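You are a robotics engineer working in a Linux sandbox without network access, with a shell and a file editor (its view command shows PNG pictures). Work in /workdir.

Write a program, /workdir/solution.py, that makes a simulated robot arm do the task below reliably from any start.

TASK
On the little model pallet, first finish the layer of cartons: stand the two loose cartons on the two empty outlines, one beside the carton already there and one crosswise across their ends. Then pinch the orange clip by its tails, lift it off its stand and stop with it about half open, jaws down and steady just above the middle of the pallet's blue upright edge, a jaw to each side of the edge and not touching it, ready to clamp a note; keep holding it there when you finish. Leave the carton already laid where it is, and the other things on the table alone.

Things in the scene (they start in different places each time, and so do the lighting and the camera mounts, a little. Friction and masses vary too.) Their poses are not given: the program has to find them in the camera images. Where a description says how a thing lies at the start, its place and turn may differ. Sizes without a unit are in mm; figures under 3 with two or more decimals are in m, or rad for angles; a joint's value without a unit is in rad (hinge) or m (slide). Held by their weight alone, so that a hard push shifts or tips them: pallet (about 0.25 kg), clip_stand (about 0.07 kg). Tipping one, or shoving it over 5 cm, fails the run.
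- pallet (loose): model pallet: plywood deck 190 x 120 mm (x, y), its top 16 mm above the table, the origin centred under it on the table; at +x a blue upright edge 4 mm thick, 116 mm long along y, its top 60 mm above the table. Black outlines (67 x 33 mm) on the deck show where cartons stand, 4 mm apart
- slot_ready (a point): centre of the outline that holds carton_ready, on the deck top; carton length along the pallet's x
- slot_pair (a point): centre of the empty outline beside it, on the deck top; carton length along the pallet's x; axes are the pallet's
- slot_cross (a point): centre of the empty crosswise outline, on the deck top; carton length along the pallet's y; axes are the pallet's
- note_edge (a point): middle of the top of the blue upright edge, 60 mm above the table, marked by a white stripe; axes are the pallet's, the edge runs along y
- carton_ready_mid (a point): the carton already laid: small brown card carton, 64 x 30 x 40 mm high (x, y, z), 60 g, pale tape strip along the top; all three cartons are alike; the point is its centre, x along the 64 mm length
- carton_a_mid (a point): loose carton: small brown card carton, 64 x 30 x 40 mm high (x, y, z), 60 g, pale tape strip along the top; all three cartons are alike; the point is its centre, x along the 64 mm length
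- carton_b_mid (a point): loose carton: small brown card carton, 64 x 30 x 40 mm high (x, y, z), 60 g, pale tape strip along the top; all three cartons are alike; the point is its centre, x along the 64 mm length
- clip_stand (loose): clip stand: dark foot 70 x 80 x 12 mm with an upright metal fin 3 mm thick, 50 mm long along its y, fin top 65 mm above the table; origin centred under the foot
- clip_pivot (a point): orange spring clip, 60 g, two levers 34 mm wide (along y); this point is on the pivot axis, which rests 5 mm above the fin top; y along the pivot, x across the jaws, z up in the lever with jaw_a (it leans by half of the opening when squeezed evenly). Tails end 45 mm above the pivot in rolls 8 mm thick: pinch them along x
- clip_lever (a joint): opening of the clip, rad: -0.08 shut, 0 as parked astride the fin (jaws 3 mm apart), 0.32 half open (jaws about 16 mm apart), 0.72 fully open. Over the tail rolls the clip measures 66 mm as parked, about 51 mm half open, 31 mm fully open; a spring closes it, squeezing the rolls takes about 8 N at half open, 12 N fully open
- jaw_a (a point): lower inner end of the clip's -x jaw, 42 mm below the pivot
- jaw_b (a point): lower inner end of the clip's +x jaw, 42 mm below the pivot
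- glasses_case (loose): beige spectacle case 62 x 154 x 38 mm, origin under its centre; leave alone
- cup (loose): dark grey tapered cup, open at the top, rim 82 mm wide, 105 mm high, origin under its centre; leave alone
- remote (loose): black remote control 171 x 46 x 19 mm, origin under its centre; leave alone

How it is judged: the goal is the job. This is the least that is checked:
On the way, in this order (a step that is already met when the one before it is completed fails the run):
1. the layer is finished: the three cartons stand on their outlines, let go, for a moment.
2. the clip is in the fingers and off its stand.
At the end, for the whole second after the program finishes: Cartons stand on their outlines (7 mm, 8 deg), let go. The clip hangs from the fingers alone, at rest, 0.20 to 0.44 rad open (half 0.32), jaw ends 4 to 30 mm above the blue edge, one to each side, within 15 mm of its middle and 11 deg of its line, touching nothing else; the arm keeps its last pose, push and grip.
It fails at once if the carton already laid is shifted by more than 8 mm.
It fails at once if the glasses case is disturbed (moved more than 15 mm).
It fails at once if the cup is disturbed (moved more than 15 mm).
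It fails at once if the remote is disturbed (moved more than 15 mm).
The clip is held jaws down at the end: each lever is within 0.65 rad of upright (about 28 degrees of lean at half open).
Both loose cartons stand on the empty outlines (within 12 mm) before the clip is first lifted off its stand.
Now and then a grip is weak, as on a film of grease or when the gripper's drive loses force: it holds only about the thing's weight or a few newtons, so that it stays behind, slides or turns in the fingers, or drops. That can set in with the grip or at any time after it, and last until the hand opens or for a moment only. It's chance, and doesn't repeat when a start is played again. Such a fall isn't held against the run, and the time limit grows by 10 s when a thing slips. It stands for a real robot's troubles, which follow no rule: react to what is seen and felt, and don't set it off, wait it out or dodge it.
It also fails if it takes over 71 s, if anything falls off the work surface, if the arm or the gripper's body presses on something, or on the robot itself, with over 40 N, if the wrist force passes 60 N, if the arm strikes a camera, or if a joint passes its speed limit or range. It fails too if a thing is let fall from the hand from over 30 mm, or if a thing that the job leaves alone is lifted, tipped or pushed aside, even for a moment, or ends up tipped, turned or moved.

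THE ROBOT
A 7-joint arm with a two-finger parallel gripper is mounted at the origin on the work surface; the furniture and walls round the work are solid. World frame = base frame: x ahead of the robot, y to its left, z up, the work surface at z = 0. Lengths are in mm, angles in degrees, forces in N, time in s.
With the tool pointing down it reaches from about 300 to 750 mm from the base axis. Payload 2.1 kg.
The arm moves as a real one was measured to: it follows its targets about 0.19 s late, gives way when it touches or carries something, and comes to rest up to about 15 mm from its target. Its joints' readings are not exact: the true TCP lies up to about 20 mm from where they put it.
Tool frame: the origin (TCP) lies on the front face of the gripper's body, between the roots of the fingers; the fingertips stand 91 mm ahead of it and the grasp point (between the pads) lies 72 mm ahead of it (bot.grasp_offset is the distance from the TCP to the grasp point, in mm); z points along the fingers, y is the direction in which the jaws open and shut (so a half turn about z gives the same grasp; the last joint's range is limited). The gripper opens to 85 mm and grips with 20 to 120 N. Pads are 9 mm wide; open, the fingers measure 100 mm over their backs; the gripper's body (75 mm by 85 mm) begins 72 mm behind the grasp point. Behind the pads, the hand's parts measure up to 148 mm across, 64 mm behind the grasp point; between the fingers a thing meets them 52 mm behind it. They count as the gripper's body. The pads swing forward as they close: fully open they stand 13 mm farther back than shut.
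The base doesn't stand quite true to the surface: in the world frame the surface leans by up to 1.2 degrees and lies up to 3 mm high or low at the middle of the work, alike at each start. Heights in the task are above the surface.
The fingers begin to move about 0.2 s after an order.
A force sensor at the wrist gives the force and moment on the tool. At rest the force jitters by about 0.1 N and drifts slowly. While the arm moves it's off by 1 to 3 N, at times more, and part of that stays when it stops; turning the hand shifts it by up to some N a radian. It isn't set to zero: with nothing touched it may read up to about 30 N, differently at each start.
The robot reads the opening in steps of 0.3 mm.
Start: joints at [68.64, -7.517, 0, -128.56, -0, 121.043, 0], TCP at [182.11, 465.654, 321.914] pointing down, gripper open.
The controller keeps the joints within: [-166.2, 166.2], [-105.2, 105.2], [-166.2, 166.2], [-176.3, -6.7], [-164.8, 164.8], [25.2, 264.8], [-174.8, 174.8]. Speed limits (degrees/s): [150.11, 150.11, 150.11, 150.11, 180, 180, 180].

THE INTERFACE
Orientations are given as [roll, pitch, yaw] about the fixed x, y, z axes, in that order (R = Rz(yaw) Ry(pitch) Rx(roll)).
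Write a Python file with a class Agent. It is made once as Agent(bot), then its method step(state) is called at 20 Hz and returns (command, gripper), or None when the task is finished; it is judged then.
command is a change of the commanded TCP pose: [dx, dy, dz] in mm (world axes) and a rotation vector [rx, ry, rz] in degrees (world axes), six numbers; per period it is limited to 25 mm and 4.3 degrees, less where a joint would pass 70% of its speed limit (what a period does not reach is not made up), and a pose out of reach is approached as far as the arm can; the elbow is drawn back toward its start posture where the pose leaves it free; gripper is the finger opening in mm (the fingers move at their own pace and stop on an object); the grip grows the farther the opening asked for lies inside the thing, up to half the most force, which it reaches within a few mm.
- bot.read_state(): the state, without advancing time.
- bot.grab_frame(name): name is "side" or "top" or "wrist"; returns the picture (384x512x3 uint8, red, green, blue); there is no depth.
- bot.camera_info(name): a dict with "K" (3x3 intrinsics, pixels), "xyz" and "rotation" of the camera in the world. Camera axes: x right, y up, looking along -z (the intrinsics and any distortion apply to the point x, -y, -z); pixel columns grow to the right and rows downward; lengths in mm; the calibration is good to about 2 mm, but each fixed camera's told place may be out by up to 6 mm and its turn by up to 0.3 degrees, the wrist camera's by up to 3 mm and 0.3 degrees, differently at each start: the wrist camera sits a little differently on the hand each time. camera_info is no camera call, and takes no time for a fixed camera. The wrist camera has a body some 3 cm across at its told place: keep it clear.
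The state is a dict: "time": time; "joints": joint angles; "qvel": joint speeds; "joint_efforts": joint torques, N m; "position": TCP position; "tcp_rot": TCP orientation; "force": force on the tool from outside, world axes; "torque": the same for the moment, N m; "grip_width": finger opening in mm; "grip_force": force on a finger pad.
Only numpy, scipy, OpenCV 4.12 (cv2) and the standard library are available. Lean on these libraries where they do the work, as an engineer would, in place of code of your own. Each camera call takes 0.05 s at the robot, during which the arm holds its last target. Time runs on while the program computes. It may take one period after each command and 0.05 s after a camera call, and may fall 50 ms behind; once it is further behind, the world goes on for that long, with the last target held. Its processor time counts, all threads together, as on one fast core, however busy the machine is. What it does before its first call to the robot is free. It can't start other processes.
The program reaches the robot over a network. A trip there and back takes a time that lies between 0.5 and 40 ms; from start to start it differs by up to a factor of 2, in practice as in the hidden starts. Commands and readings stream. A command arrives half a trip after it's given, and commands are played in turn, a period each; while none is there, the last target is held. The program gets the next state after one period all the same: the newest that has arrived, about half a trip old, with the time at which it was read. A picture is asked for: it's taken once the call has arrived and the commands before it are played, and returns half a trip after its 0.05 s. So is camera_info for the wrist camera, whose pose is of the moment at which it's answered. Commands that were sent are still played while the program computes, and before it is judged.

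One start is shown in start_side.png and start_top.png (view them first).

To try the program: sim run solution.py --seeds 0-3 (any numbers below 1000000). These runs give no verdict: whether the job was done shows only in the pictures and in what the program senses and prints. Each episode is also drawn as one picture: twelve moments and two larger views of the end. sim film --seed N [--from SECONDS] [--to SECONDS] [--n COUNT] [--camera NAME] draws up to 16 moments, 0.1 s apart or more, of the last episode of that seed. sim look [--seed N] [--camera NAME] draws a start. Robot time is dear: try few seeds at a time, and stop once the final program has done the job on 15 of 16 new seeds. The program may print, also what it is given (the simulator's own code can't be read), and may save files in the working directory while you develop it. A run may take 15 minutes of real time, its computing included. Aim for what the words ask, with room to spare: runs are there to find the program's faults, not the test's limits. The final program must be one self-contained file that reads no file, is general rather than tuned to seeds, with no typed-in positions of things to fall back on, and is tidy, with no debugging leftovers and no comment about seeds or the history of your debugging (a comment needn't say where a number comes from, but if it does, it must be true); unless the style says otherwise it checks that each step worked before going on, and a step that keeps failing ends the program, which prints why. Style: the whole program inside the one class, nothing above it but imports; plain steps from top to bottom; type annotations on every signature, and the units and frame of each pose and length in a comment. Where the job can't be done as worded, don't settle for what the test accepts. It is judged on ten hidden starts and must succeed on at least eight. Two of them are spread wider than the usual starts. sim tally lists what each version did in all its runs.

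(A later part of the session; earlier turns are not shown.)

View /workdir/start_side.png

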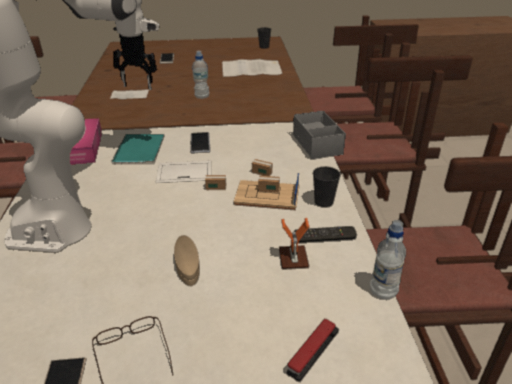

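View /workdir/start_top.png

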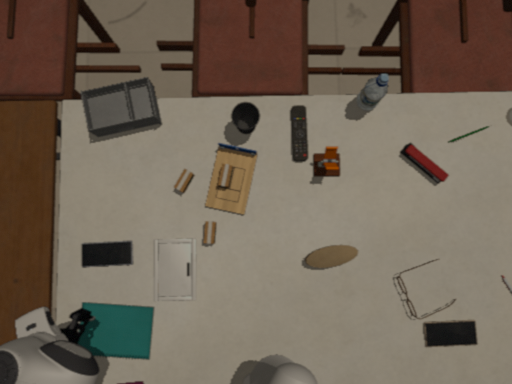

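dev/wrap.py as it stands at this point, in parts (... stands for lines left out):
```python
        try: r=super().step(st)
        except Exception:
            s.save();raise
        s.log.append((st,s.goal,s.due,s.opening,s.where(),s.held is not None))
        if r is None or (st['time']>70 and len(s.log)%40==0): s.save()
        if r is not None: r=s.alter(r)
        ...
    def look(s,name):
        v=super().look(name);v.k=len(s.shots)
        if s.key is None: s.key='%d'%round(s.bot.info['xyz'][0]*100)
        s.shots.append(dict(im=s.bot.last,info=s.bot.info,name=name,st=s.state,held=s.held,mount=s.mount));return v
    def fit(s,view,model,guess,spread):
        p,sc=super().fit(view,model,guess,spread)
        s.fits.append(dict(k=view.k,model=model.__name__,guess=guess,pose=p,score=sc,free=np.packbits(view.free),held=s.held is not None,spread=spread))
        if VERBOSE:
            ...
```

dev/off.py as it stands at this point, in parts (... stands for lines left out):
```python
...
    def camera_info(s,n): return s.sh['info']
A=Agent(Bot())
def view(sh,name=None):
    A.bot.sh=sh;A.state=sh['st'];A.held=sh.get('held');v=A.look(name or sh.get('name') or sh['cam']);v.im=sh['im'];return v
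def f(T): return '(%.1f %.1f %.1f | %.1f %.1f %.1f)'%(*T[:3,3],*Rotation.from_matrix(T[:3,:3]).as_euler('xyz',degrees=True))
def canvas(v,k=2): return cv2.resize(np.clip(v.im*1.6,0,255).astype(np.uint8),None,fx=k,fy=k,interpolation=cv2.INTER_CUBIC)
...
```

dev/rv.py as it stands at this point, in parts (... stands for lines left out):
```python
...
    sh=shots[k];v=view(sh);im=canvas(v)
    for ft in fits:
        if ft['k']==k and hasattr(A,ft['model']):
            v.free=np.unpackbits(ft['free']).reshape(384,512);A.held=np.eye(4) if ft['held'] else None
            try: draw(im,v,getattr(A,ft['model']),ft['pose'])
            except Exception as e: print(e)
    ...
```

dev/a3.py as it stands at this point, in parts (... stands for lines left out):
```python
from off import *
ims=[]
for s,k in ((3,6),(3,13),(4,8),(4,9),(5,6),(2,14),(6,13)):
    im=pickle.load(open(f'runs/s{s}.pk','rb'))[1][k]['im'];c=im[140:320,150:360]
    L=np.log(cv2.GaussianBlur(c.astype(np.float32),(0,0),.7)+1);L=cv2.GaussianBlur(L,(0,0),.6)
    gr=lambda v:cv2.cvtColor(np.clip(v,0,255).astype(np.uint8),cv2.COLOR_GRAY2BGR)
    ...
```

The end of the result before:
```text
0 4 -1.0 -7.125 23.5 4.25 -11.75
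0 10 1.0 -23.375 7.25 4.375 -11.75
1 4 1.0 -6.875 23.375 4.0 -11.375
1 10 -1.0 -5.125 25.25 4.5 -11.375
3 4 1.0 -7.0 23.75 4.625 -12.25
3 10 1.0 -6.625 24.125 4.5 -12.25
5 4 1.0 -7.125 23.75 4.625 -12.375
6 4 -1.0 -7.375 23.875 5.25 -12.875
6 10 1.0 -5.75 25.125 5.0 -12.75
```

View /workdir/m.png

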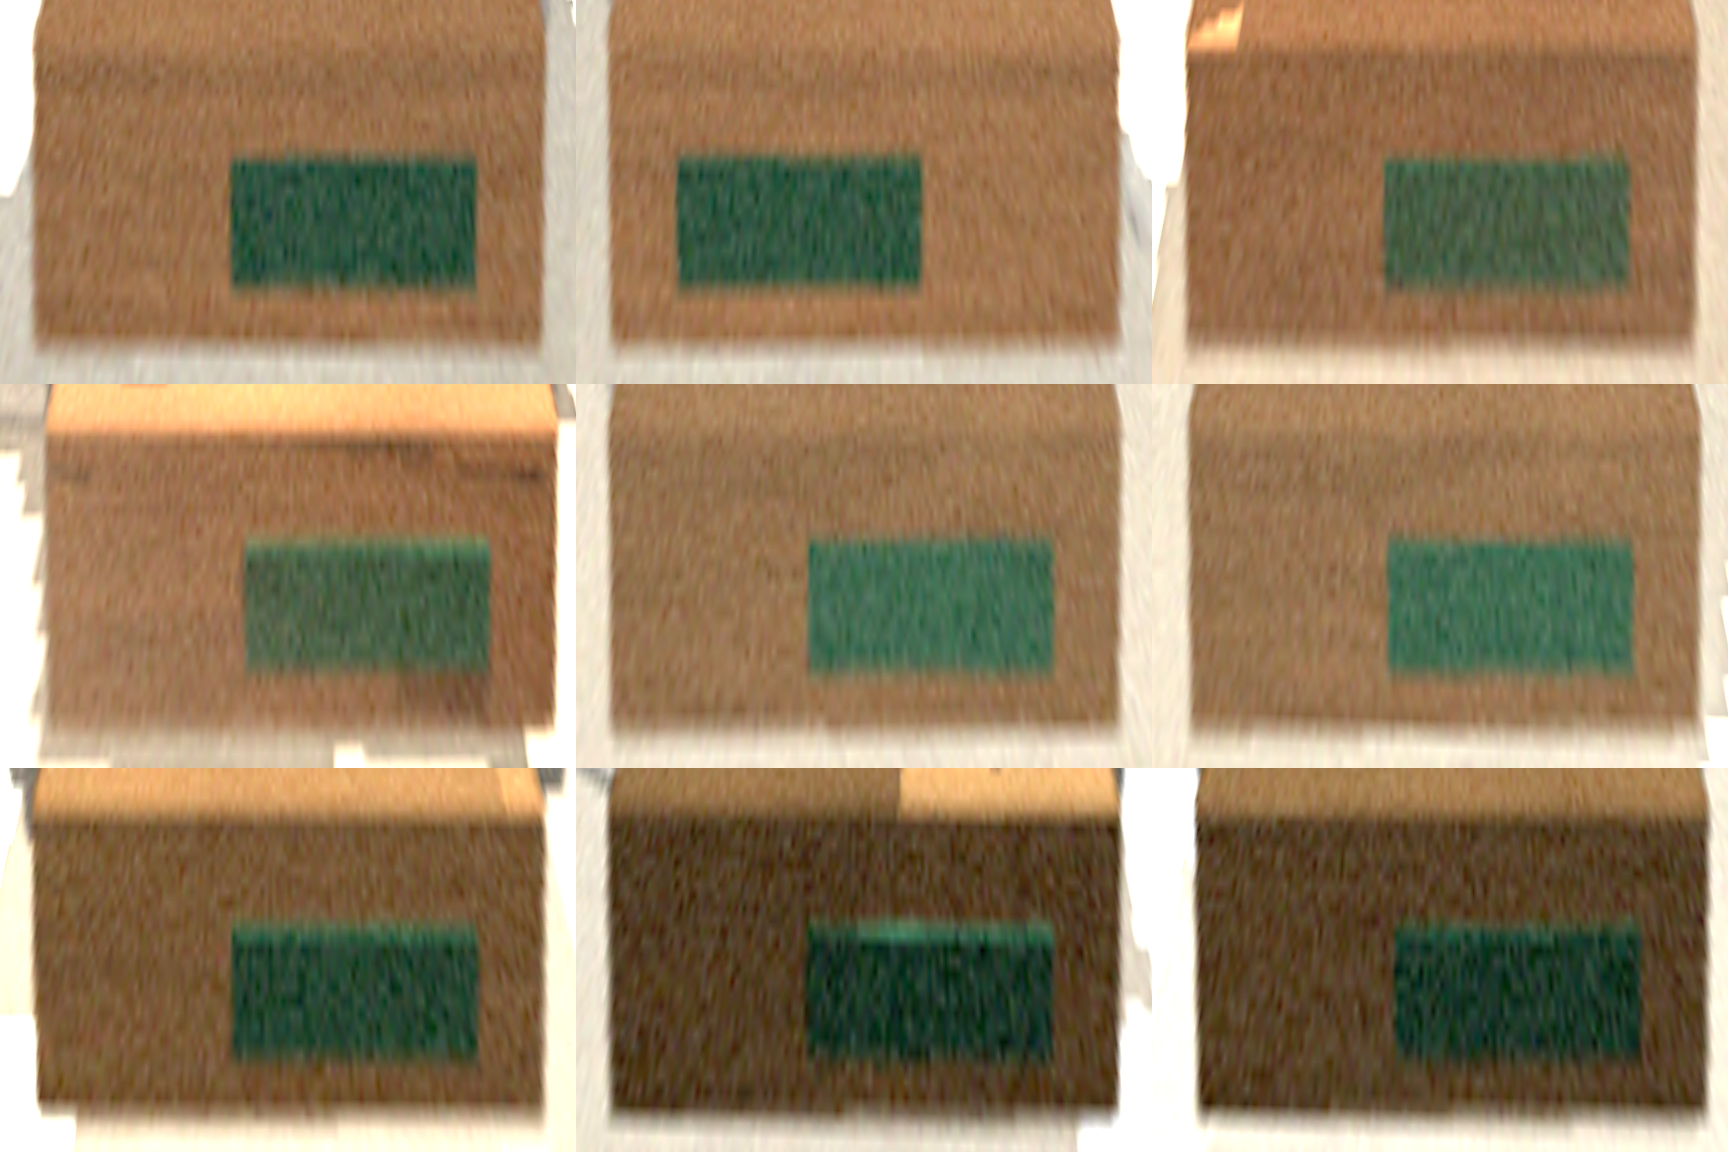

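```bash
cd /workdir; cp solution.py dev/v1.py; python3 - <<'E'
s=open('/workdir/solution.py').read()
def between(a,b): return s[s.index(a):s.index(b)]
head=s[:s.index("    TRIES = 4")]
spot=between("    def spot(","    def measure(self")
nearest=between("    def nearest_edges(","    # ------------------------------------------------------------------ edge models")
models=between("    # ------------------------------------------------------------------ edge models","    def carton_edges")
rest=s[s.index("    def pallet_edges"):]
command=between("    def command(","    def move(")
body='''    TRIES = 6
    CARTON = (32.0, 15.0, 20.0)   # half sizes, mm, carton frame
    DECK = 16.0                   # height of the deck above the table, mm
    READY = (4.0, 17.0, 36.0)     # centre of the laid carton, mm, pallet frame
    PAIR = (4.0, -17.0, 36.0)     # centre of a carton on the outline beside it, mm, pallet frame
    CROSS = (-47.0, 0.0, 36.0)    # centre of a carton on the crosswise outline, mm, pallet frame
    SPARE = (-68.0, 0.0, 16.0)    # a free place on the deck for changing the grip, mm, pallet frame
    EDGE = (90.5, 0.0, 60.0)      # middle of the top of the blue edge, mm, pallet frame
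    TRAVEL = 160.0                # height of the empty hand above the table between places, mm
    HALF_OPEN = 51.0              # width over the tail rolls of the half-open clip, mm
    FIRM = 30.0                   # least finger force of a sound grip on a carton, N

    def __init__(self, bot: Any) -> None:
        self.bot = bot
        self.state = bot.read_state()
        self.goal = self.hand()                      # where the hand should be now
        self.sent = self.goal                        # the hand pose commanded so far
        self.trail = deque([self.goal], maxlen=4)    # the goals of the last periods
        self.due = self.goal                         # where the lagging arm should be by now
        self.error = np.zeros(6)                     # due less measured; mm and degrees, base axes
        self.trim = np.zeros(6)                      # its integral, added to the command
        self.forces = deque([self.state["force"]], maxlen=3)  # last wrist readings, N, base axes
        self.opening = 85.0                          # finger opening asked for, mm
        self.mount = np.linalg.inv(self.goal) @ self.camera_pose(bot.camera_info("wrist"))  # hand frame
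        self.mount_error = 0.0                       # of the wrist camera, mm along the hand's y

        self.load: str | None = None                 # what the fingers hold: "carton" or "clip"
        self.held = np.eye(4)                        # its pose, hand frame
        self.level = np.eye(4)                       # the table's lean, base axes
        self.pallet = np.eye(4)
        self.laid = [self.pose(self.READY)]          # cartons on their outlines, pallet frame
        self.loose: list[np.ndarray] = []            # cartons waiting on the table
        self.clip = np.eye(4)                        # where the clip last rested
        self.cup = np.zeros(3)                       # middle of its rim, mm, base frame
        self.script = self.do_job()

    def step(self, state: dict) -> Command | None:
        self.state = state
        self.forces.append(state["force"])
        try:
            return next(self.script, None)
        except self.Setback as why:
            print(f"Stopped: {why}.")
            return None

    # ------------------------------------------------------------------ the job

    def do_job(self) -> Steps:
        yield from self.survey()
        yield from self.lay_carton(self.pose(self.PAIR), np.array([0, -1, 0]))
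        yield from self.lay_carton(self.pose(self.CROSS, (0, 0, 90)), np.array([-1, 0, 0]))
        yield from self.present_clip()
        print("Done: the layer is finished and the clip is held over the blue edge.")

    def survey(self) -> Steps:
        """Find everything from above, then tie that picture to the arm by a close look at the pallet."""
        view = self.look("top")
        deck = [(0, 0, 190, 120, 1), (96, 0, 8, 116, -1)]
        taped = [(0, 0, 64, 30, 1), (0, 0, 64, 11, 0.1)]
        tails = [(0, 0, 66, 36, 1), (0, 0, 12, 36, 0)]
        disc = [(0, 0, 82, 34, 1), (0, 0, 34, 82, 1), (0, 0, 66, 66, 1)]
        tan = view.red - view.blue
        orange = np.minimum(view.red - view.green, 2 * (view.green - view.blue))
        orange = np.clip(orange - 0.3, 0, 0.5) * np.exp(np.minimum(view.red, 0))
        dark = np.clip(-view.shade - 2 * np.maximum(view.warm - 0.4, 0), 0.15, 0.6)
        pallet, = self.spot(view, "pallet", np.clip(tan, -0.6, 0.7), deck, self.DECK, range(0, 360, 6))
        cartons = self.spot(view, "loose cartons", np.clip(tan, 0.1, 1), taped, 40, range(0, 180, 10), pallet, 2)
        clip, = self.spot(view, "clip", orange, tails, 85, range(0, 180, 10), pallet)
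        cup, = self.spot(view, "cup", dark, disc, 105, [0], pallet)

        self.pallet = pallet = self.raised(pallet, -self.DECK)
        yield from self.move(pallet @ self.pose((0, 10, self.TRAVEL + 10), (180, 0, 90)))
        yield from self.settle(6)
        view = self.look("wrist")
        for radius in (36, 0):
            self.measure_pallet(view, radius)
            self.level = self.pose(-self.pallet[:3, 3]) @ self.pallet @ self.pose(rpy=(0, 0, -self.yaw(self.pallet)))

        tie = self.pose(self.pallet[:3, 3]) @ self.level @ self.pose(-pallet[:3, 3])  # top picture to base frame
        cartons.sort(key=lambda carton: np.linalg.norm(carton[:2, 3] - pallet[:2, 3]))
        self.loose = [tie @ self.raised(carton, -20) for carton in cartons]
        self.clip = tie @ self.raised(clip, -15)
        self.cup = (tie @ cup)[:3, 3]

    # ------------------------------------------------------------------ cartons

    def lay_carton(self, slot: np.ndarray, away: np.ndarray) -> Steps:
        """Stand the next loose carton on `slot` (pallet frame); `away` points from its neighbours, pallet axes."""
        carton = self.loose.pop(0)
        for _ in range(self.TRIES):
            try:
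                if carton is None:
                    yield from self.put_carton_down()
                    carton = yield from self.find_carton()
                if not self.stands_on(carton, slot):
                    grip, lean = self.plan_grip(carton, self.yaw(self.pallet @ slot @ self.pose(rpy=(0, 0, 90))))
                    yield from self.pick_carton(carton, grip)
                    if lean is None:
                        carton = yield from self.place_carton(slot, away)
                    else:
                        yield from self.park_carton(lean)
                        carton = None
                if carton is not None and self.stands_on(carton, slot):
                    self.laid.append(np.linalg.inv(self.pallet) @ carton)
                    return
            except self.Setback as why:
                print(f"Carton: {why}; trying again.")
                carton = None
        raise self.Setback("a carton could not be stood on its outline")

    def stands_on(self, carton: np.ndarray, slot: np.ndarray) -> bool:
        off = np.linalg.inv(self.pallet @ slot) @ carton
        square = min(abs(off[0, 0]), off[2, 2]) > np.cos(np.radians(4))
        return bool(square and np.linalg.norm(off[:3, 3] * (1, 1, 0.5)) < 3.5)

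    def plan_grip(self, carton: np.ndarray, next_yaw: float) -> tuple[np.ndarray, float | None]:
        """Choose a hand pose on the carton, and how far the hand should lean to park it (None: lay it).

        A carton is laid from a grip by its ends, since no finger fits between it and its neighbours.
        If it has fallen over, or its ends cannot be reached, it is first parked on the spare place.
        """
        options = []  # (cost, hand pose, lean)
        for axis, sign in product(range(3), (1, -1)):
            across = sign * carton[:3, axis]
            if abs(across[2]) > 0.6:
                continue
            ahead = np.cross(across, (0, 0, -1)) / np.hypot(*across[:2])
            upright = self.pose(carton[:3, 3])
            upright[:3, :3] = np.column_stack([ahead, across, np.cross(ahead, across)])
            top = upright[:3, :3].T @ carton[:3, 2]
            fall = (np.degrees(np.arctan2(top[0], -top[2])) + 150) % 360 - 150  # of its top toward `ahead`
            ways = [(20 + axis, 0, 0)]  # (cost, tilt of the hand at the grip, lean at the parking)
            if axis == 0 and abs(fall) < 25:
                ways = [(0, fall, None)]
            elif axis == 0 and fall > 0 or axis == 1 and 60 < fall < 120:
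                ways += [(14 - tilt / 10, tilt, min(fall - tilt, 90 - tilt, 55)) for tilt in (40, 25, 10)]
            for cost, tilt, lean in ways:
                grip = upright @ self.pose(rpy=(0, -tilt, 0)) @ self.pose((0, 0, -6))
                opening = 2 * self.CARTON[axis] + 16
                room = min(self.room(self.backed(grip, back), opening) for back in (0, 40, 80))
                reach = np.linalg.norm(self.backed(grip, 280)[:2, 3])
                turns = sum(abs((self.yaw(grip) - yaw + 180) % 360 - 180) for yaw in (self.yaw(self.goal), next_yaw))
                if room > -5 and abs(self.wrist_turn(grip)) < 160 and (tilt < 5 or reach < 770):
                    options.append((cost + 8 * max(0, 2 - room) + turns / 360, grip, lean))
        if not options:
            raise self.Setback("there is no room for the fingers at the carton")
        return min(options, key=lambda option: option[0])[1:]

    def pick_carton(self, carton: np.ndarray, grip: np.ndarray) -> Steps:
        """Approach `grip` along the fingers, correcting it by two looks at the carton; grip and lift."""
        size = 2 * self.CARTON[np.abs(carton[:3, :3].T @ grip[:3, 1]).argmax()]  # between the fingers, mm
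        self.opening = size + 16
        yield from self.travel(self.backed(grip, 134), self.TRAVEL)
        for back, tolerance, radius in ((134, 6, 27), (48, 2.5, 0)):
            yield from self.move(self.backed(grip, back))
            yield from self.settle(tolerance)
            seen = self.measure_carton(self.look("wrist"), carton, radius)
            if seen[:3, 0] @ carton[:3, 0] < 0:
                carton = carton @ self.pose(rpy=(0, 0, 180))
            carton, grip = seen, seen @ np.linalg.inv(carton) @ grip
        yield from self.move(grip, speed=110, guard=7)
        yield from self.settle(2)

        self.opening = size - 8
        yield from self.wait(0.6)
        if abs(self.state["grip_width"] - size + 1) > 5 or self.state["grip_force"] < self.FIRM:
            raise self.Setback("the fingers did not close firmly on the carton")
        self.load, self.held = "carton", np.linalg.inv(self.hand()) @ carton
        yield from self.move(self.raised(self.goal, 20))
        yield from self.wait(0.2)
        if self.measure_load(self.look("wrist")) > 5:
            raise self.Setback("the carton slid in the fingers")
        if size == 64:  # the fingers have centred it, so what is seen off centre is the camera's error
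            self.mount_error -= self.held[1, 3]
            self.held[1, 3] = 0

    def place_carton(self, slot: np.ndarray, away: np.ndarray) -> Steps:
        """Lower the carton a little wide of its neighbours, close in and let go; returns its pose."""
        if (slot @ np.linalg.inv(self.held))[:3, 0] @ away > 0:  # keep the camera on the open side
            slot = slot @ self.pose(rpy=(0, 0, 180))

        def hand_for(wide: float, high: float) -> np.ndarray:
            return self.pallet @ self.pose(away * wide + (0, 0, high)) @ slot @ np.linalg.inv(self.held)

        yield from self.travel(hand_for(5, 58), speed=300)
        yield from self.settle(4)
        self.measure_load_and_pallet(12)
        yield from self.move(hand_for(4, 48))
        yield from self.settle(2.5)
        yield from self.move(hand_for(1.5, 7), speed=80, guard=6)
        yield from self.wait(0.15)
        self.measure_load_and_pallet(0)
        yield from self.move(hand_for(0.3, 4))
        yield from self.settle(1.2)
        yield from self.set_down(4)

        yield from self.move(self.backed(self.goal, 65), speed=200)
        yield from self.wait(0.2)
        view = self.look("wrist")
        self.measure_pallet(self.masked(view, self.pallet @ slot, self.CARTON), 0)
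        return self.measure_carton(view, self.pallet @ slot, 6)

    def park_carton(self, lean: float) -> Steps:
        """Set the carton down on the spare place, with the hand leaning back by `lean` to right it."""
        crosswise = 90 if lean == 0 and abs(self.held[0, 0]) > 0.7 else 0
        hand = self.pallet @ self.pose(rpy=(180, -lean, crosswise))
        carton = hand @ self.held
        spot = self.apply(self.pallet, np.add(self.SPARE, (0, 0, np.abs(carton[2, :3]) @ self.CARTON)))
        hand = self.pose(spot - carton[:3, 3]) @ hand
        yield from self.travel(self.raised(hand, 60), speed=300)
        yield from self.move(self.raised(hand, 50))
        yield from self.settle(3)
        yield from self.set_down(50)

    def put_carton_down(self) -> Steps:
        """After a setback, set down what is still in the fingers, and rise."""
        if self.load and self.state["grip_force"] > 0.3:
            drop = self.free_drop()
            yield from self.park_carton(0) if drop is None else self.set_down(drop)
        self.load = None
        self.opening = min(max(self.opening, self.state["grip_width"] + 14), 85)
        yield from self.wait(0.3)
        if self.goal[2, 3] < self.pallet[2, 3] + 100:
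            yield from self.move(self.backed(self.goal, 60), speed=250)

    def find_carton(self) -> Steps:
        """Look round the place below the hand for a carton that may lie any way up; returns its pose."""
        below = self.apply(self.goal, np.array([0, 0, max(self.goal[2, 3] - self.pallet[2, 3] - 30, 0)]))
        above = self.pose((*below[:2], self.pallet[2, 3] + self.TRAVEL), (180, 0, self.yaw(self.goal)))
        self.opening = 85.0
        yield from self.travel(above @ self.pose((30, 0, 0)))
        yield from self.settle(6)
        view = self.without_fingers(self.look("wrist"))
        for box, half in [*self.other_cartons(), self.clip_stand()]:
            view = self.masked(view, box, half)

        steps = np.arange(-150, 151, 3.0)
        ground = np.stack(np.meshgrid(steps, steps, [0.0]), -1)[:, :, 0] + (*below[:2], self.pallet[2, 3] + 35)
        pixels = self.project(view, ground).astype(np.float32)
        card = cv2.remap(np.minimum(np.abs(view.red - view.green), 0.5) * view.free, pixels, None, cv2.INTER_LINEAR)
        card = cv2.GaussianBlur(cv2.morphologyEx(card, cv2.MORPH_CLOSE, np.ones((6, 6))), (0, 0), 3.5)
        lies = [(roll, 0) for roll in range(0, 360, 30)] + [(0, 90), (0, -90)]
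        turns = [self.pose(rpy=(*lie, yaw)) for lie, yaw in product(lies, range(0, 360, 12))]
        for _ in range(3):
            place = ground[np.unravel_index(card.argmax(), card.shape)]
            card[np.linalg.norm(ground - place, axis=2) < 45] = 0
            floor = self.floor(place[None])[0]
            guesses = [self.pose((*place[:2], floor + np.abs(turn[2, :3]) @ self.CARTON)) @ turn for turn in turns]
            carton, score = self.locate(view, self.carton_edges, guesses, 24, (10, 10, 10, 10, 10, 10), 10)
            if score > 0.65:
                return carton
        raise self.Setback("the carton is not to be seen")

    # ------------------------------------------------------------------ the clip

    def present_clip(self) -> Steps:
        for _ in range(self.TRIES):
            try:
                if self.load:
                    yield from self.put_clip_back()
                yield from self.pick_clip()
                yield from self.hold_clip_over_edge()
                return
            except self.Setback as why:
                print(f"Clip: {why}; trying again.")
        raise self.Setback("the clip could not be held over the edge")

    def pick_clip(self) -> Steps:
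        """Pinch the tail rolls to half open and lift the jaws clear of the fin."""
        grips = [self.pose((0, 0, 42), (180, 0, yaw)) for yaw in (90, -90)]  # clip frame
        grip = min((grip for grip in grips if abs(self.wrist_turn(self.clip @ grip)) < 155),
                   key=lambda grip: np.linalg.norm(self.gap(self.clip @ grip, self.goal)[3:]))
        self.opening = 85.0
        yield from self.travel(self.backed(self.clip @ grip, 60))
        for back, tolerance, radius in ((60, 6, 27), (25, 2, 0)):
            yield from self.move(self.backed(self.clip @ grip, back))
            yield from self.settle(tolerance)
            self.clip = self.measure(self.look("wrist"), "clip", self.clip_edges, [self.clip], radius, 1)
        yield from self.move(self.clip @ grip, speed=80, guard=6)
        self.opening = 74.0
        yield from self.settle(1.2)

        # Squeezing makes the clip taller and swings the pads forward, so the hand rises meanwhile.
        for width in np.linspace(70, self.HALF_OPEN - 0.5, 14):
            self.opening = width
            self.goal = self.raised(self.goal, 0.45)
            yield self.command()
        yield from self.wait(0.3)
        self.load, self.held = "clip", np.linalg.inv(self.hand()) @ self.clip
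        self.check_clip(0)
        yield from self.move(self.raised(self.goal, 20), guard=8)
        yield from self.wait(0.2)
        self.check_clip(self.measure_load(self.look("wrist")))
        yield from self.move(self.raised(self.goal, 32), speed=120, guard=8)
        self.check_clip(0)

    def hold_clip_over_edge(self) -> Steps:
        """Steer the middle between the jaw ends to 16 mm above the middle of the blue edge."""
        turn = 0 if self.clip[:3, 0] @ self.pallet[:3, 0] > 0 else 180
        jaws = self.pose((0, 0, -41.5))  # clip frame

        def over_edge(high: float) -> np.ndarray:
            return self.pallet @ self.pose(np.add(self.EDGE, (0, 0, high)), (0, 0, turn))

        try:
            yield from self.travel(over_edge(24) @ np.linalg.inv(self.held @ jaws), speed=350)
            yield from self.settle(4)
            self.check_clip(self.measure_load_and_pallet(12))
            for _ in range(4):
                yield from self.move(over_edge(16) @ np.linalg.inv(self.held @ jaws), speed=60)
                yield from self.settle(1.2)
                for _ in range(6):  # at rest, as it will be when the program has finished
                    yield np.zeros(6), self.opening
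                slide = self.measure_load_and_pallet(0)
                self.check_clip(slide)
                miss = (np.linalg.inv(over_edge(16)) @ self.hand() @ self.held @ jaws)[:3, 3]
                if slide < 1.5 and np.all(np.abs(miss) < (2, 6, 5)):
                    return
            raise self.Setback("the jaws did not come to rest over the edge")
        finally:
            self.clip = over_edge(5)  # from here on the blue edge is the nearest stand

    def check_clip(self, slide: float) -> None:
        if abs(self.state["grip_width"] - self.HALF_OPEN) > 2.5 or self.state["grip_force"] < 3:
            raise self.Setback("the fingers do not hold the clip half open")
        if slide > 4:
            raise self.Setback("the clip slid in the fingers")

    def put_clip_back(self) -> Steps:
        """After a setback, lower a clip that is still in the fingers astride its stand, and let go."""
        if self.state["grip_force"] > 0.3:
            hand = self.clip @ np.linalg.inv(self.held)
            drop = self.goal[2, 3] - hand[2, 3]
            if drop > 37:  # the jaws are above the stand
                yield from self.move(self.raised(hand, drop), speed=300)
                yield from self.settle(1.5)
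            yield from self.set_down(drop)
        self.load, self.opening = None, 85.0
        yield from self.wait(0.4)

    # ------------------------------------------------------------------ moving

''' + command + '''    def move(self, goal: np.ndarray, speed: float = 400, guard: float = 18) -> Steps:
        """Go straight to `goal` at up to `speed` mm/s, giving up on a push of over `guard` N or a failing grip."""
        start, change, force = self.goal, self.gap(goal, self.goal), self.force()
        if abs(self.wrist_turn(goal) - self.wrist_turn(start)) > 180:  # the last joint must go the long way
            change[3:] *= 1 - 360 / np.linalg.norm(change[3:])
        length, angle = np.linalg.norm(change[:3]), np.linalg.norm(change[3:])
        seconds = max(1.5 * np.hypot(length / speed, angle / 75), np.sqrt(length / 200), 0.05)
        for part in np.linspace(0, 1, round(seconds * 20) + 1)[1:]:
            self.goal = self.shifted(start, change * part * part * (3 - 2 * part))
            yield self.command()
            if np.linalg.norm(self.force() - force) > guard:
                self.goal = self.hand()
                raise self.Setback("the hand met something")
            if self.load and self.state["grip_force"] <= 0.3:
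                raise self.Setback(f"the {self.load} slipped out of the fingers")
            if self.load == "carton" and self.state["grip_force"] < self.FIRM and self.free_drop() is not None:
                raise self.Setback("the grip has gone weak")

    def travel(self, goal: np.ndarray, height: float = 0, speed: float = 400) -> Steps:
        """Rise, then cross to above `goal`: at least `height` mm above the table, and clear of tall things."""
        for extra in range(0, 100, 20):
            level = max(goal[2, 3], self.pallet[2, 3] + height) + extra
            start, end = self.raised(self.goal, max(level - self.goal[2, 3], 0)), self.raised(goal, level - goal[2, 3])
            way = [self.shifted(start, part * self.gap(end, start)) for part in np.linspace(0, 1, 16)]
            if min(self.room(hand, self.opening) for hand in way) > 8:
                break
        if start[2, 3] > self.goal[2, 3] + 8:
            yield from self.move(start, speed)
        yield from self.move(end, speed)
        if extra:
            yield from self.move(self.raised(end, -extra), speed)

    def settle(self, tolerance: float) -> Steps:
        """Wait, for a while at most, until the hand stays within `tolerance` mm of its goal."""
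        near = 0
        for _ in range(28):
            yield self.command()
            off = self.gap(self.goal, self.hand())[:3] * (1, 1, 0.5)
            near = near + 1 if np.linalg.norm(off) < tolerance else 0
            if near == 4:
                return

    def wait(self, seconds: float) -> Steps:
        for _ in range(round(seconds * 20)):
            yield self.command()

    def set_down(self, drop: float) -> Steps:
        """Sink ever more slowly until the wrist feels the support, expected `drop` mm lower; let go."""
        free, bottom = self.force()[2], self.goal[2, 3] - drop
        while self.goal[2, 3] > bottom - 7:
            sink = np.clip((self.goal[2, 3] - bottom) / 6, 0.7, 6)  # mm in this period
            self.goal = self.raised(self.goal, -sink)
            yield self.command()
            if self.force()[2] - free > 1.8 + sink:
                break
        self.goal = self.raised(self.goal, self.hand()[2, 3] - self.goal[2, 3])
        self.load, self.opening = None, min(max(self.state["grip_width"] + 16, 74 * (self.load == "clip")), 85)
        yield from self.wait(0.4)

    def force(self) -> np.ndarray:
        """The wrist force without single spikes, N, base axes."""
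        return np.median(self.forces, axis=0)

    def wrist_turn(self, hand: np.ndarray) -> float:
        """About how far the last joint is turned from its middle in this hand pose."""
        return (self.yaw(hand) - np.degrees(np.arctan2(hand[1, 3], hand[0, 3])) + 180) % 360 - 180

    # ------------------------------------------------------------------ room
    # A box is (pose, half sizes in mm).

    def other_cartons(self) -> list[tuple]:
        return [(pose, self.CARTON) for pose in [self.pallet @ laid for laid in self.laid] + self.loose]

    def clip_stand(self) -> tuple:
        return self.raised(self.clip, -10), (35, 40, 60)

    def furniture(self) -> list[tuple]:
        """The boxes of the table, the deck, the blue edge and the cartons that are not being handled."""
        parts = [((0, 0, -50), (2000, 2000, 50)), ((0, 0, 8), (95, 60, 8)), ((self.EDGE[0], 0, 38), (2, 58, 22))]
        return [(self.pallet @ self.pose(centre), half) for centre, half in parts] + self.other_cartons()

    def load_boxes(self) -> list[tuple]:
        """The boxes round what the fingers hold, hand frame."""
        boxes = {None: [], "carton": [(0, self.CARTON)], "clip": [(27, (26, 17, 27)), (-21, (13, 17, 21))]}
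        return [(self.held @ self.pose((0, 0, z)), half) for z, half in boxes[self.load]]

    def finger_boxes(self, opening: float) -> list[tuple]:
        """The boxes round the fingers and their linkages, hand frame."""
        half = opening / 2
        tip = np.sqrt(57 ** 2 - (half - 5) ** 2) - 37  # the pads swing forward as they close
        parts = [((half + 3.75, tip - 19), (4.5, 3.75, 19)), ((half + 10, tip - 47), (12, 8, 9)),
                 ((half / 2 + 32, tip - 74), (14, 21, 27))]
        return [(self.pose((0, side * y, z)), size) for side in (-1, 1) for (y, z), size in parts]

    def room(self, hand: np.ndarray, opening: float) -> float:
        """The least distance, mm, from the hand and its load to the known things; negative if they overlap."""
        body = [(self.pose((0, 0, -105)), (32, 38, 33)), (self.mount, (16, 16, 16))]
        grid = np.array(list(product((-1, 0, 1), repeat=3)))
        points = np.vstack([self.apply(hand @ box, grid * half)
                            for box, half in body + self.finger_boxes(opening) + self.load_boxes()])
        boxes = self.furniture()
        if self.load != "clip":
            boxes.append((self.raised(self.clip, 5), (33, 17, 44)))
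        rooms = [(np.abs(self.apply(np.linalg.inv(box), points)) - half).max(1).min() for box, half in boxes]
        to_cup = np.maximum(np.linalg.norm(points[:, :2] - self.cup[:2], axis=1) - 41, points[:, 2] - self.cup[2])
        return min(*rooms, to_cup.min() - 6)  # the cup is known from the top picture only

    def floor(self, points: np.ndarray) -> np.ndarray:
        """The height of what lies under each point, mm, base frame."""
        heights = []
        for box, half in self.furniture():
            local = self.apply(np.linalg.inv(box), points)
            over = np.all(np.abs(local[:, :2]) < np.add(half[:2], 2), axis=1)
            heights.append(np.where(over, points[:, 2] - local[:, 2] + half[2], -np.inf))
        return np.max(heights, axis=0)

    def free_drop(self) -> float | None:
        """How far, mm, the held carton is above the bare table or deck; None if it could not stand there."""
        corners = self.apply(self.goal @ self.held, np.array(list(product((-1, 0, 1), repeat=3))) * self.CARTON)
        floor = self.floor(corners)
        drop = max(corners[:, 2].min() - floor.max(), 0)
        if np.ptp(floor) < 5 and floor.max() < self.pallet[2, 3] + 30:
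            if drop < 25 or self.room(self.raised(self.goal, 12 - drop), self.opening + 24) > 0:
                return drop
        return None

    # ------------------------------------------------------------------ seeing

    def look(self, name: str) -> SimpleNamespace:
        """Take a picture. Its colour ratios, unlike its brightness, hardly change in a shadow."""
        picture = self.bot.grab_frame(name)
        info = self.bot.camera_info(name)
        camera = self.camera_pose(info)
        hand = camera @ np.linalg.inv(self.mount)
        free = np.ones(picture.shape[:2], np.uint8)
        if name == "wrist":
            camera = hand @ self.pose((0, self.mount_error, 0)) @ self.mount
            free[318:] = 0  # the gripper's body
            logs = cv2.GaussianBlur(np.log(cv2.GaussianBlur(picture.astype(np.float32), (0, 0), 0.45) + 2), (0, 0), 0.8)
        else:
            logs = np.log(picture.astype(np.float32) + 6)
        red, green, blue = cv2.split(logs - np.median(logs[::8, ::8], axis=(0, 1)))
        return SimpleNamespace(projection=info["K"] @ np.diag([1, -1, -1]) @ np.linalg.inv(camera)[:3],
                               eye=camera[:3, 3], hand=hand, free=free, red=red, green=green, blue=blue,
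                               warm=2 * red - green - blue, shade=(red + green) / 2)

    def masked(self, view: SimpleNamespace, box: np.ndarray, half: Sequence[float]) -> SimpleNamespace:
        """The view without the pixels of a box."""
        corners = self.apply(box, np.array(list(product((-1, 1), repeat=3))) * half)
        if self.apply(view.projection, corners)[:, 2].min() < 10:  # not in front of the camera
            return view
        hull = cv2.convexHull(self.project(view, corners).round().astype(np.int32))
        return SimpleNamespace(**{**vars(view), "free": cv2.fillConvexPoly(view.free.copy(), hull, 0)})

    def without_fingers(self, view: SimpleNamespace) -> SimpleNamespace:
        for box, half in self.finger_boxes(self.state["grip_width"]):
            view = self.masked(view, view.hand @ box, np.add(half, 1))
        return view

''' + spot + '''    def measure(self, view: SimpleNamespace, name: str, model: Model, guesses: list[np.ndarray],
                radius: float, tilt: float) -> np.ndarray:
        """The pose of a resting thing within `radius` mm and about `tilt` degrees of lean of a guess."""
        turns = range(-12, 13, 4) if radius else [0]
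        guesses = [self.shifted(guess, np.array([0, 0, 0, 0, 0, turn])) for guess in guesses for turn in turns]
        pose, score = self.locate(self.without_fingers(view), model, guesses, radius, (8, 8, 8, tilt, tilt, 5), 3)
        if score < 0.5:
            raise self.Setback(f"the {name} is not where it was expected")
        return pose

    def measure_carton(self, view: SimpleNamespace, guess: np.ndarray, radius: float) -> np.ndarray:
        either_way = [guess, guess @ self.pose(rpy=(0, 0, 180))]
        return self.measure(view, "carton", self.carton_edges, either_way, radius, 1 if guess[2, 2] > 0.995 else 6)

    def measure_pallet(self, view: SimpleNamespace, radius: float) -> None:
        for box, half in self.other_cartons():
            view = self.masked(view, box, np.add(half, 0.5))
        guess = self.pose(self.pallet[:3, 3]) @ self.level @ self.pose(rpy=(0, 0, self.yaw(self.pallet)))
        self.pallet = self.measure(view, "pallet", self.pallet_edges, [guess], radius, 0.5)

    def measure_load(self, view: SimpleNamespace) -> float:
        """Measure the held thing in the hand; returns how far it has slid or swung, mm."""
        model = self.carton_edges if self.load == "carton" else self.clip_edges
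        slips = [self.pose((0, 0, z), (0, swing, 0)) for z, swing in product(range(0, 25, 4), range(-40, 41, 8))]
        spread = (4, 4, 4, 4, 2, 2)
        pose, score = self.fit(view, model, view.hand @ self.held, spread)
        if score < 0.7:
            slipped = self.locate(view, model, [view.hand @ slip @ self.held for slip in slips], 3, spread, 4)
            if slipped[1] > score + 0.1:
                pose, score = slipped
        if score < 0.5:
            raise self.Setback(f"the {self.load} is not in the fingers as it was")
        held = np.linalg.inv(view.hand) @ pose
        change, self.held = self.gap(held, self.held), held
        return float(np.linalg.norm(change * (1, 0, 1, 0, 0.7, 0)))

    def measure_load_and_pallet(self, radius: float) -> float:
        """Measure both in one picture, so that the camera's own errors cancel; returns the load's slide, mm."""
        view = self.look("wrist")
        slide = self.measure_load(view)
        for box, half in self.load_boxes():
            view = self.masked(view, view.hand @ box, np.add(half, 1))
        self.measure_pallet(view, radius)
        return slide

    def locate(self, view: SimpleNamespace, model: Model, guesses: list[np.ndarray], radius: float,
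               spread: Sequence[float], keep: int) -> tuple[np.ndarray, float]:
        """Slide each guess to where its edges lie best on colour slopes, and fit the `keep` best ones."""
        blurred = cv2.GaussianBlur(view.warm, (0, 0), 1.8)
        slope = np.dstack([cv2.Sobel(blurred, -1, 1, 0), cv2.Sobel(blurred, -1, 0, 1)]) * view.free[..., None]
        steps = np.arange(-radius, radius + 1, 3.0)
        shifts = np.array(list(product(steps, steps, [0.0])))
        ranked = []
        for guess in guesses:
            points, _, normals, lines = self.edge_points(view, model, guess)
            if np.count_nonzero(~lines) >= 10:
                pixels = self.project(view, self.apply(guess, points[~lines]) + shifts[:, None])
                scores = np.tanh(2 * np.einsum("spi,pi->sp", self.sample(slope, pixels), normals[~lines])).mean(1)
                ranked.append((scores.max(), self.pose(shifts[scores.argmax()]) @ guess))
        ranked.sort(key=lambda entry: -entry[0])
        fits = [self.fit(view, model, guess, spread) for _, guess in ranked[:keep]]
        return max(fits, key=lambda fit: fit[1], default=(guesses[0], 0.0))

''' + between("    def fit(","    def edge_points(") + '''    def edge_points(self, view: SimpleNamespace, model: Model, pose: np.ndarray) -> tuple[np.ndarray, ...]:
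        """Visible points on the model's edges (its frame), their pixels and normals, and which are lines."""
        starts, ends, warmer, lines = map(np.array, zip(*model(self.apply(np.linalg.inv(pose), view.eye))))
        first, last, aside = (self.project(view, self.apply(pose, p)) for p in (starts, ends, starts + warmer))
        lengths = np.linalg.norm(last - first, axis=1)
        normals = (last - first)[:, ::-1] * (-1, 1)
        normals *= (np.sign(((aside - first) * normals).sum(1)) / np.maximum(lengths, 1e-6))[:, None]
        counts = np.minimum(lengths / 4, 60).astype(int)
        edge = np.repeat(np.arange(len(counts)), counts)
        parts = (np.arange(len(edge)) - (counts.cumsum() - counts)[edge] + 1) / (counts[edge] + 1)
        points = starts[edge] + parts[:, None] * (ends - starts)[edge]
        pixels = self.project(view, self.apply(pose, points))
        columns, rows = pixels.round().astype(int).T
        seen = np.pad(view.free, 1)[np.clip(rows + 1, 0, view.free.shape[0] + 1),
                                    np.clip(columns + 1, 0, view.free.shape[1] + 1)] > 0
        return points[seen], pixels[seen], normals[edge][seen], lines[edge][seen]

''' + nearest + models + '''    def carton_edges(self, eye: np.ndarray) -> list[tuple]:
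        edges = []
        for start, end, *rest in self.box_edges((0, 0, 0), (32, 14.5, 20), eye):
            if start[1] != end[1] and start[2] > 0:  # the tape breaks the upper edges of the ends
                edges += [(corner, corner * (1, 0.35, 1), *rest) for corner in (start, end)]
            else:
                edges.append((start, end, *rest))
        if eye[2] > 20:
            edges += [((-32, 5.3 * side, 20), (32, 5.3 * side, 20), (0, side, 0), False) for side in (-1, 1)]
        if abs(eye[1]) > 15 + 0.12 * np.linalg.norm(eye):  # the green label on a side that is well in view
            y = 14.7 * np.sign(eye[1])
            edges += [((-7, y, z), (23.5, y, z), (0, 0, np.sign(z)), False) for z in (-12, 4.3)]
            edges += [((x, y, -12), (x, y, 4.3), (np.sign(x), 0, 0), False) for x in (-7, 23.5)]
        return edges

'''
s=head+body+rest
def rep(a,b):
    global s
    assert s.count(a)==1,(a,s.count(a));s=s.replace(a,b)
rep('''    def spot(self, view: SimpleNamespace, feature: np.ndarray, patches: list[tuple], height: float,
             yaws: Sequence[float], least: float, name: str, count: int = 1,
             pallet: np.ndarray | None = None) -> list[np.ndarray]:''','''    def spot(self, view: SimpleNamespace, name: str, feature: np.ndarray, patches: list[tuple], height: float,
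             yaws: Sequence[float], pallet: np.ndarray | None = None, count: int = 1) -> list[np.ndarray]:''')
rep("if best[at] < least:","if best[at] < 0.35:")
rep('width = 66 if self.held is None else self.state["grip_width"]','width = self.state["grip_width"] if self.load == "clip" else 66')
rep('''    def project(self''','''    def backed(self, hand: np.ndarray, distance: float) -> np.ndarray:
        return hand @ self.pose((0, 0, -distance))

    def project(self''')
rep("self.plan_grip(carton, self.yaw(self.pallet @ slot @ self.pose(rpy=(0, 0, 90))))","self.plan_grip(carton, self.yaw(self.pallet) + np.degrees(np.arctan2(-away[1], -away[0])))")
open('/workdir/solution.py','w').write(s)
w=open('/workdir/dev/wrap.py').read()
w=w.replace("s.held is not None","s.load is not None").replace("held=s.held,mount","held=s.held,load=s.load,me=s.mount_error,pallet=s.pallet,laid=list(s.laid),loose=list(s.loose),clip=s.clip,cup=s.cup,goal=s.goal,mount")
a=w.index("    def fit(s")
w=w[:a]+'''    def note(s,view,model,p,sc):
        s.fits.append(dict(k=view.k,model=model.__name__,pose=p,score=sc,free=np.packbits(view.free),held=s.load is not None))
        if VERBOSE:
            rel='inhand '+_f(np.linalg.inv(view.hand)@p) if s.load is not None and 'pallet' not in model.__name__ else _f(p)
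            print('%5.1f #%d %s %.2f %s'%(s.state['time'],view.k,model.__name__[:6],sc,rel)+(' onpal '+_f(np.linalg.inv(s.pallet)@p) if 'pallet' not in model.__name__ and np.linalg.norm(p[:2,3]-s.pallet[:2,3])<110 else ''))
    inner=False
    def fit(s,view,model,*a):
        r=super().fit(view,model,*a)
        if not s.inner: s.note(view,model,*r)
        return r
    def locate(s,view,model,*a):
        s.inner=True;r=super().locate(view,model,*a);s.inner=False;s.note(view,model,*r);return r
    def plan_grip(s,c,y):
        r=super().plan_grip(c,y)
        if VERBOSE or r[1] is not None: print('%5.1f plan'%s.state['time'],_f(r[0]),r[1],'room %.1f'%s.room(r[0],80))
        return r
'''
open('/workdir/dev/wrap.py','w').write(w)
o=open('/workdir/dev/off.py').read().replace("A.held=sh.get('held');","A.mount_error=sh.get('me',0);")
open('/workdir/dev/off.py','w').write(o)
r=open('/workdir/dev/rv.py').read().replace("A.held=np.eye(4) if ft['held'] else None","A.load=ft['model'][:-6] if ft['held'] else None")
open('/workdir/dev/rv.py','w').write(r)
E
cat > dev/t4.py <<'E'
from off import *
for s in sys.argv[1:]:
    log,shots,fits=pickle.load(open(f'runs/s{s}.pk','rb'));print('seed',s);prev=None
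    for q in fits:
        v=view(shots[q['k']]);m=q['model'][:-6];t=time.time()
        if m=='carton' and not q['held']:
            try: T=A.measure_carton(v,A.pose((9,-9,3))@q['guess'] if q['score']>.5 else q['guess'],27)
            except A.Setback as e: print(q['k'],e);continue
            prev=T;sc=A.fit(A.without_fingers(v),A.carton_edges,T,(8,8,8,1,1,5))[1];print('  rest',q['k'],'%.2f'%sc,'old %.2f'%q['score'],f(T),(T-q['pose'])[:3,3],'%.2fs'%(time.time()-t))
        elif m=='carton':
            v.free[:]=1;v.free[318:]=0
            T,sc=max((A.fit(v,A.carton_edges,q['guess']@A.pose(rpy=(0,0,a)),(4,4,4,4,2,2)) for a in (0,180)),key=lambda r:r[1]);print('  held',q['k'],'%.2f'%sc,'old %.2f'%q['score'],f(np.linalg.inv(v.hand)@T))
        else:
            A.load=m if q['held'] else None;v.free=np.unpackbits(q['free']).reshape(384,512)
            T,sc=A.fit(v,getattr(A,q['model']),q['guess'],q['spread'])
            if sc<.9 or abs(T-q['pose']).max()>.7: print('  ',m,q['k'],'%.2f old %.2f'%(sc,q['score']),(T-q['pose'])[:3,3])
E
python3 dev/t4.py 2 3 4 5 6; python3 dev/t3.py 0 60
```

```text
seed 2
  rest 2 1.00 old 1.00 (449.0 177.6 27.2 | -1.0 -1.0 50.2) [ 0.2 -0.2  1.3] 0.08s
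  rest 3 1.00 old 1.00 (447.5 179.4 27.2 | -0.9 -0.8 50.3) [-0.   0.1 -0.1] 0.09s
  held 4 1.00 old 1.00 (1.3 -0.9 12.4 | -175.0 0.2 90.3)
  rest 5 1.00 old 1.00 (446.9 179.3 26.9 | -0.9 -1.0 49.7) [-0.5 -0.9  1.2] 0.08s
  rest 6 1.00 old 1.00 (445.2 181.1 27.2 | -0.7 -1.0 49.8) [-0.7 -0.7 -0.1] 0.09s
  held 7 1.00 old 1.00 (1.0 -0.9 6.8 | -179.9 -0.2 90.2)
  held 8 0.87 old 0.84 (0.9 -0.9 6.6 | -179.9 0.1 90.3)
   pallet 8 0.98 old 0.98 [-1.  -0.  -0.3]
  held 9 0.81 old 0.77 (0.8 -0.9 6.5 | -179.9 0.2 90.4)
   pallet 9 0.97 old 0.98 [-0.9 -0.1 -0.2]
   pallet 10 0.97 old 0.98 [-1.  -0.1 -0.2]
  rest 10 0.82 old 0.82 (587.3 17.7 41.0 | -1.0 -1.3 6.0) [-1.  -0.1 -0.1] 0.08s
  rest 11 1.00 old 1.00 (548.8 304.5 28.6 | -0.7 0.4 106.6) [-0.6  0.8  0.6] 0.07s
  rest 12 1.00 old 1.00 (547.1 305.3 29.7 | -0.7 0.1 106.8) [-0.3  0.9 -0. ] 0.09s
  held 13 0.99 old 1.00 (-0.3 -0.8 6.2 | -179.9 0.1 -89.9)
  rest 14 1.00 old 0.32 (575.0 315.0 29.8 | -0.8 0.1 106.0) [17.   5.7  3.9] 0.08s
  rest 15 1.00 old 0.31 (574.5 313.6 29.0 | -0.8 0.3 105.7) [17.4  5.8  2.9] 0.07s
  rest 16 1.00 old 0.32 (574.3 313.7 29.0 | -0.8 0.3 105.7) [17.6  5.9  2.2] 0.07s
seed 3
   pallet 1 0.88 old 0.92 [-0.1  0.  -0.1]
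  rest 2 1.00 old 0.99 (553.4 129.3 29.0 | -0.4 1.1 135.3) [-0.  -0.2  0.4] 0.08s
  rest 3 1.00 old 1.00 (551.6 131.6 29.3 | -0.2 0.7 135.6) [ 0.1  0.1 -0.4] 0.10s
  held 4 1.00 old 1.00 (-0.0 -0.5 7.0 | 179.7 0.0 -90.3)
  held 5 0.81 old 0.63 (-0.1 -0.6 6.7 | 179.6 0.3 -90.3)
  held 6 0.72 old 0.61 (-0.2 -0.5 6.3 | 179.5 -0.1 -90.2)
  rest 7 0.66 old 0.56 (575.2 -82.5 43.7 | 0.4 0.9 -179.8) [-0.5  0.2 -0.2] 0.09s
  rest 8 1.00 old 1.00 (683.9 233.9 30.8 | -0.7 0.3 89.3) [-0.1  0.5  0. ] 0.08s
  rest 9 1.00 old 1.00 (681.8 235.8 30.9 | -0.4 0.2 89.6) [ 0.1  0.5 -0.3] 0.10s
  held 10 1.00 old 1.00 (-1.1 -0.6 5.9 | -179.9 0.6 -89.5)
  held 11 0.81 old 0.65 (-1.2 -0.6 5.5 | 180.0 0.7 -89.5)
  held 12 0.75 old 0.73 (-2.2 -0.4 5.0 | -177.5 -0.0 -89.1)
  rest 13 0.79 old 0.64 (528.4 -71.3 43.6 | -0.3 0.2 91.4) [-0.2  0.5 -0.4] 0.09s
  rest 14 0.75 old 0.63 (528.7 -73.2 44.5 | -0.6 0.3 91.3) [-0.3  0.4 -0. ] 0.08s
  rest 15 0.77 old 0.62 (529.3 -71.9 44.3 | -0.3 0.2 91.4) [-0.4  0.5  0. ] 0.09s
  held 16 0.79 old 0.65 (0.2 -0.5 7.8 | -179.0 0.5 -90.3)
  held 17 0.82 old 0.64 (0.2 -0.5 7.7 | -179.1 0.5 -90.2)
  held 18 0.79 old 0.68 (0.3 -0.5 7.9 | -179.0 0.5 -90.2)
  rest 19 0.79 old 0.63 (529.6 -72.0 44.2 | -0.5 0.7 89.6) [ 0.4  0.2 -1.3] 0.09s
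  rest 20 0.78 old 0.61 (531.0 -74.3 44.3 | -0.6 0.6 89.8) [-0.9  0.2  1.9] 0.08s
  rest 21 0.77 old 0.62 (530.8 -73.6 44.7 | -0.5 0.4 89.8) [-0.2  0.5 -0.3] 0.10s
  held 22 0.80 old 0.66 (-0.1 -0.6 7.2 | -179.1 0.6 -90.2)
  held 23 0.83 old 0.69 (-0.1 -0.5 7.0 | -179.3 0.4 -90.1)
  held 24 0.78 old 0.69 (-1.1 -0.2 6.8 | -176.7 -0.9 -89.4)
  rest 25 0.79 old 0.65 (530.3 -71.0 43.5 | -0.5 0.2 91.6) [ 0.   0.5 -0.5] 0.09s
  rest 26 0.77 old 0.65 (531.3 -72.4 44.5 | -0.3 0.6 91.2) [-0.5  0.3  0.4] 0.08s
  rest 27 0.79 old 0.63 (531.6 -71.3 44.0 | -0.3 0.2 91.6) [-0.1  0.5 -0.5] 0.09s
  held 28 0.78 old 0.65 (0.9 -0.6 7.3 | -179.0 0.5 -89.9)
  held 29 0.79 old 0.62 (0.9 -0.5 7.3 | -179.1 0.3 -89.9)
  held 30 0.78 old 0.69 (0.9 -0.5 7.2 | -179.1 0.3 -89.8)
  rest 31 0.77 old 0.61 (530.9 -70.5 43.4 | -0.3 0.2 91.6) [-0.1  0.4 -0.5] 0.09s
seed 4
  rest 2 0.96 old 0.94 (456.9 229.4 25.4 | 0.9 0.4 -122.6) [-0.  -0.1  0.8] 0.07s
  rest 3 1.00 old 1.00 (455.4 230.6 26.3 | 0.9 0.6 -122.6) [-0.1 -0.   0.1] 0.10s
  rest 4 0.92 old 0.93 (459.5 231.4 25.1 | 0.8 0.2 -122.1) [-0.  -0.1  0.6] 0.07s
  rest 5 1.00 old 1.00 (458.2 232.4 26.2 | 1.1 0.8 -122.1) [-0.2  0.1 -0.2] 0.10s
  held 6 1.00 old 1.00 (1.1 -0.3 6.3 | 179.3 -0.6 -89.4)
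  held 7 0.84 old 0.72 (1.0 -0.3 6.1 | 179.2 -0.8 -89.3)
  held 8 0.78 old 0.71 (0.9 -0.3 6.0 | 179.3 -0.9 -89.3)
  rest 9 0.77 old 0.53 (540.8 48.6 39.4 | 0.3 1.3 163.8) [-0.7  2.6 -5.4] 0.09s
10 the carton is not where it was expected
11 the carton is not where it was expected
seed 5
   pallet 1 0.85 old 0.89 [-0.1  0.  -0.2]
   pallet 1 0.88 old 0.95 [-0.1  0.  -0.3]
  rest 2 1.00 old 0.98 (660.8 258.3 28.1 | -0.6 -0.1 87.6) [-0.1 -0.   0. ] 0.08s
  rest 3 1.00 old 1.00 (659.5 258.4 28.5 | -0.4 -0.2 87.9) [ 0.1  0.  -0.2] 0.09s
  held 4 1.00 old 1.00 (-0.4 -1.1 5.2 | 179.4 0.3 -89.9)
  held 5 0.82 old 0.74 (-0.6 -1.3 4.7 | 179.5 0.4 -89.9)
   pallet 5 0.87 old 0.96 [-1.2  0.1 -1.1]
  held 6 0.73 old 0.71 (-0.5 -1.2 4.8 | 179.6 -0.1 -89.7)
   pallet 6 0.86 old 0.95 [-1.1 -0.1 -0.2]
   pallet 7 0.88 old 0.98 [-1.3  0.  -1. ]
  rest 7 0.80 old 0.80 (631.5 -13.9 40.5 | 0.8 1.0 -172.4) [-1.1 -0.1  0.1] 0.10s
  rest 8 1.00 old 1.00 (511.6 330.9 28.2 | 0.7 -0.1 -80.1) [-0.4  0.9  0.6] 0.09s
  rest 9 1.00 old 1.00 (509.4 331.7 29.0 | 0.4 -0.1 -79.8) [-0.1  1.1 -0.4] 0.10s
  held 10 1.00 old 1.00 (-0.5 -1.2 6.4 | -179.6 -0.5 90.0)
  held 11 0.91 old 0.82 (-0.7 -1.3 6.1 | -179.7 -0.8 89.9)
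   pallet 11 0.98 old 0.99 [-0.1  1.2  0.1]
  held 12 0.83 old 0.72 (-0.8 -1.3 5.9 | -179.6 -0.8 89.9)
   pallet 12 0.96 old 0.93 [-0.1  1.1 -0.1]
   pallet 13 0.99 old 0.99 [-0.1  1.1 -0.1]
  rest 13 0.85 old 0.69 (581.6 -0.3 40.2 | -0.2 -0.3 -84.2) [-0.3  1.1 -0.5] 0.10s
   clip 14 1.00 old 1.00 [-0.9  0.7 -0.3]
   clip 15 1.00 old 1.00 [-0.9  0.8 -0.3]
   clip 16 0.99 old 0.97 [-1.   0.6  0.1]
   clip 17 1.00 old 1.00 [-1.1 -0.3 -0.1]
   pallet 17 0.90 old 0.94 [-1.  -0.1  0.1]
   clip 18 1.00 old 1.00 [-1.2 -0.4  0.1]
   pallet 18 0.94 old 0.97 [-1.1 -0.1 -0.1]
seed 6
   pallet 1 0.86 old 0.91 [-0.1  0.1 -0.3]
  rest 2 1.00 old 1.00 (459.0 230.2 29.1 | -0.2 -1.5 13.8) [ 0.  -0.2  1.1] 0.08s
  rest 3 1.00 old 1.00 (456.8 231.2 30.5 | 0.0 -1.1 14.2) [-0.1  0.1  0. ] 0.10s
  held 4 1.00 old 1.00 (0.8 -1.4 5.8 | -179.0 -0.3 89.5)
  held 5 0.87 old 0.84 (0.7 -1.4 5.6 | -179.1 -0.2 89.5)
   pallet 5 0.97 old 0.99 [-1.4  0.2 -0.3]
  held 6 0.80 old 0.73 (0.6 -1.4 5.3 | -179.1 0.0 89.7)
   pallet 6 0.90 old 0.98 [-1.4  0.2 -0.4]
   pallet 7 0.88 old 0.96 [-1.4  0.2 -0.3]
  rest 7 0.77 old 0.82 (614.8 -41.2 44.0 | -0.7 -0.9 -4.8) [-1.3  0.2  0.2] 0.09s
  rest 8 1.00 old 1.00 (486.3 377.1 32.1 | -0.6 1.3 147.1) [-1.3  0.6  0.6] 0.07s
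  rest 9 1.00 old 1.00 (483.0 378.5 33.0 | -0.8 0.7 147.4) [-1.2  0.8  0. ] 0.09s
  held 10 1.00 old 1.00 (0.2 -1.5 5.7 | 179.4 1.0 -89.7)
  held 11 0.92 old 0.90 (0.2 -1.5 5.6 | 179.4 1.1 -89.8)
   pallet 11 0.99 old 1.00 [ 0.1  1.5 -0. ]
  held 12 0.89 old 0.82 (-0.0 -1.5 5.1 | 179.3 0.9 -89.7)
   pallet 12 1.00 old 1.00 [ 0.1  1.5 -0.2]
   pallet 13 1.00 old 0.99 [ 0.1  1.5 -0.1]
  rest 13 0.85 old 0.74 (569.4 -19.5 44.5 | -0.4 0.4 85.1) [ 0.   1.6 -0.4] 0.09s
   clip 14 1.00 old 1.00 [ 1.3  0.9 -0.5]
   clip 15 1.00 old 1.00 [ 1.3  0.8 -0.4]
   clip 16 0.68 old 1.00 [  4.3  -2.2 -18.8]
   clip 17 1.00 old 1.00 [ 1.5 -0.  -0. ]
   pallet 17 0.98 old 0.99 [ 1.6 -0.1  0.1]
   clip 18 0.97 old 0.97 [ 1.6 -0.  -0. ]
   pallet 18 0.83 old 0.87 [ 1.6 -0.1  0.1]
18 cup-carton 105.38619454178996 [720.   57.5 105. ]
22 cup-carton 113.05419054595014 [725.   57.5 105. ]
28 cup-carton 93.97473064606251 [725. 120. 105.]
38 cup-carton 97.24325169388362 [747.5  70.  105. ]
56 cup-carton 134.00093283257397 [740. 120. 105.]
0.5761828422546387
```

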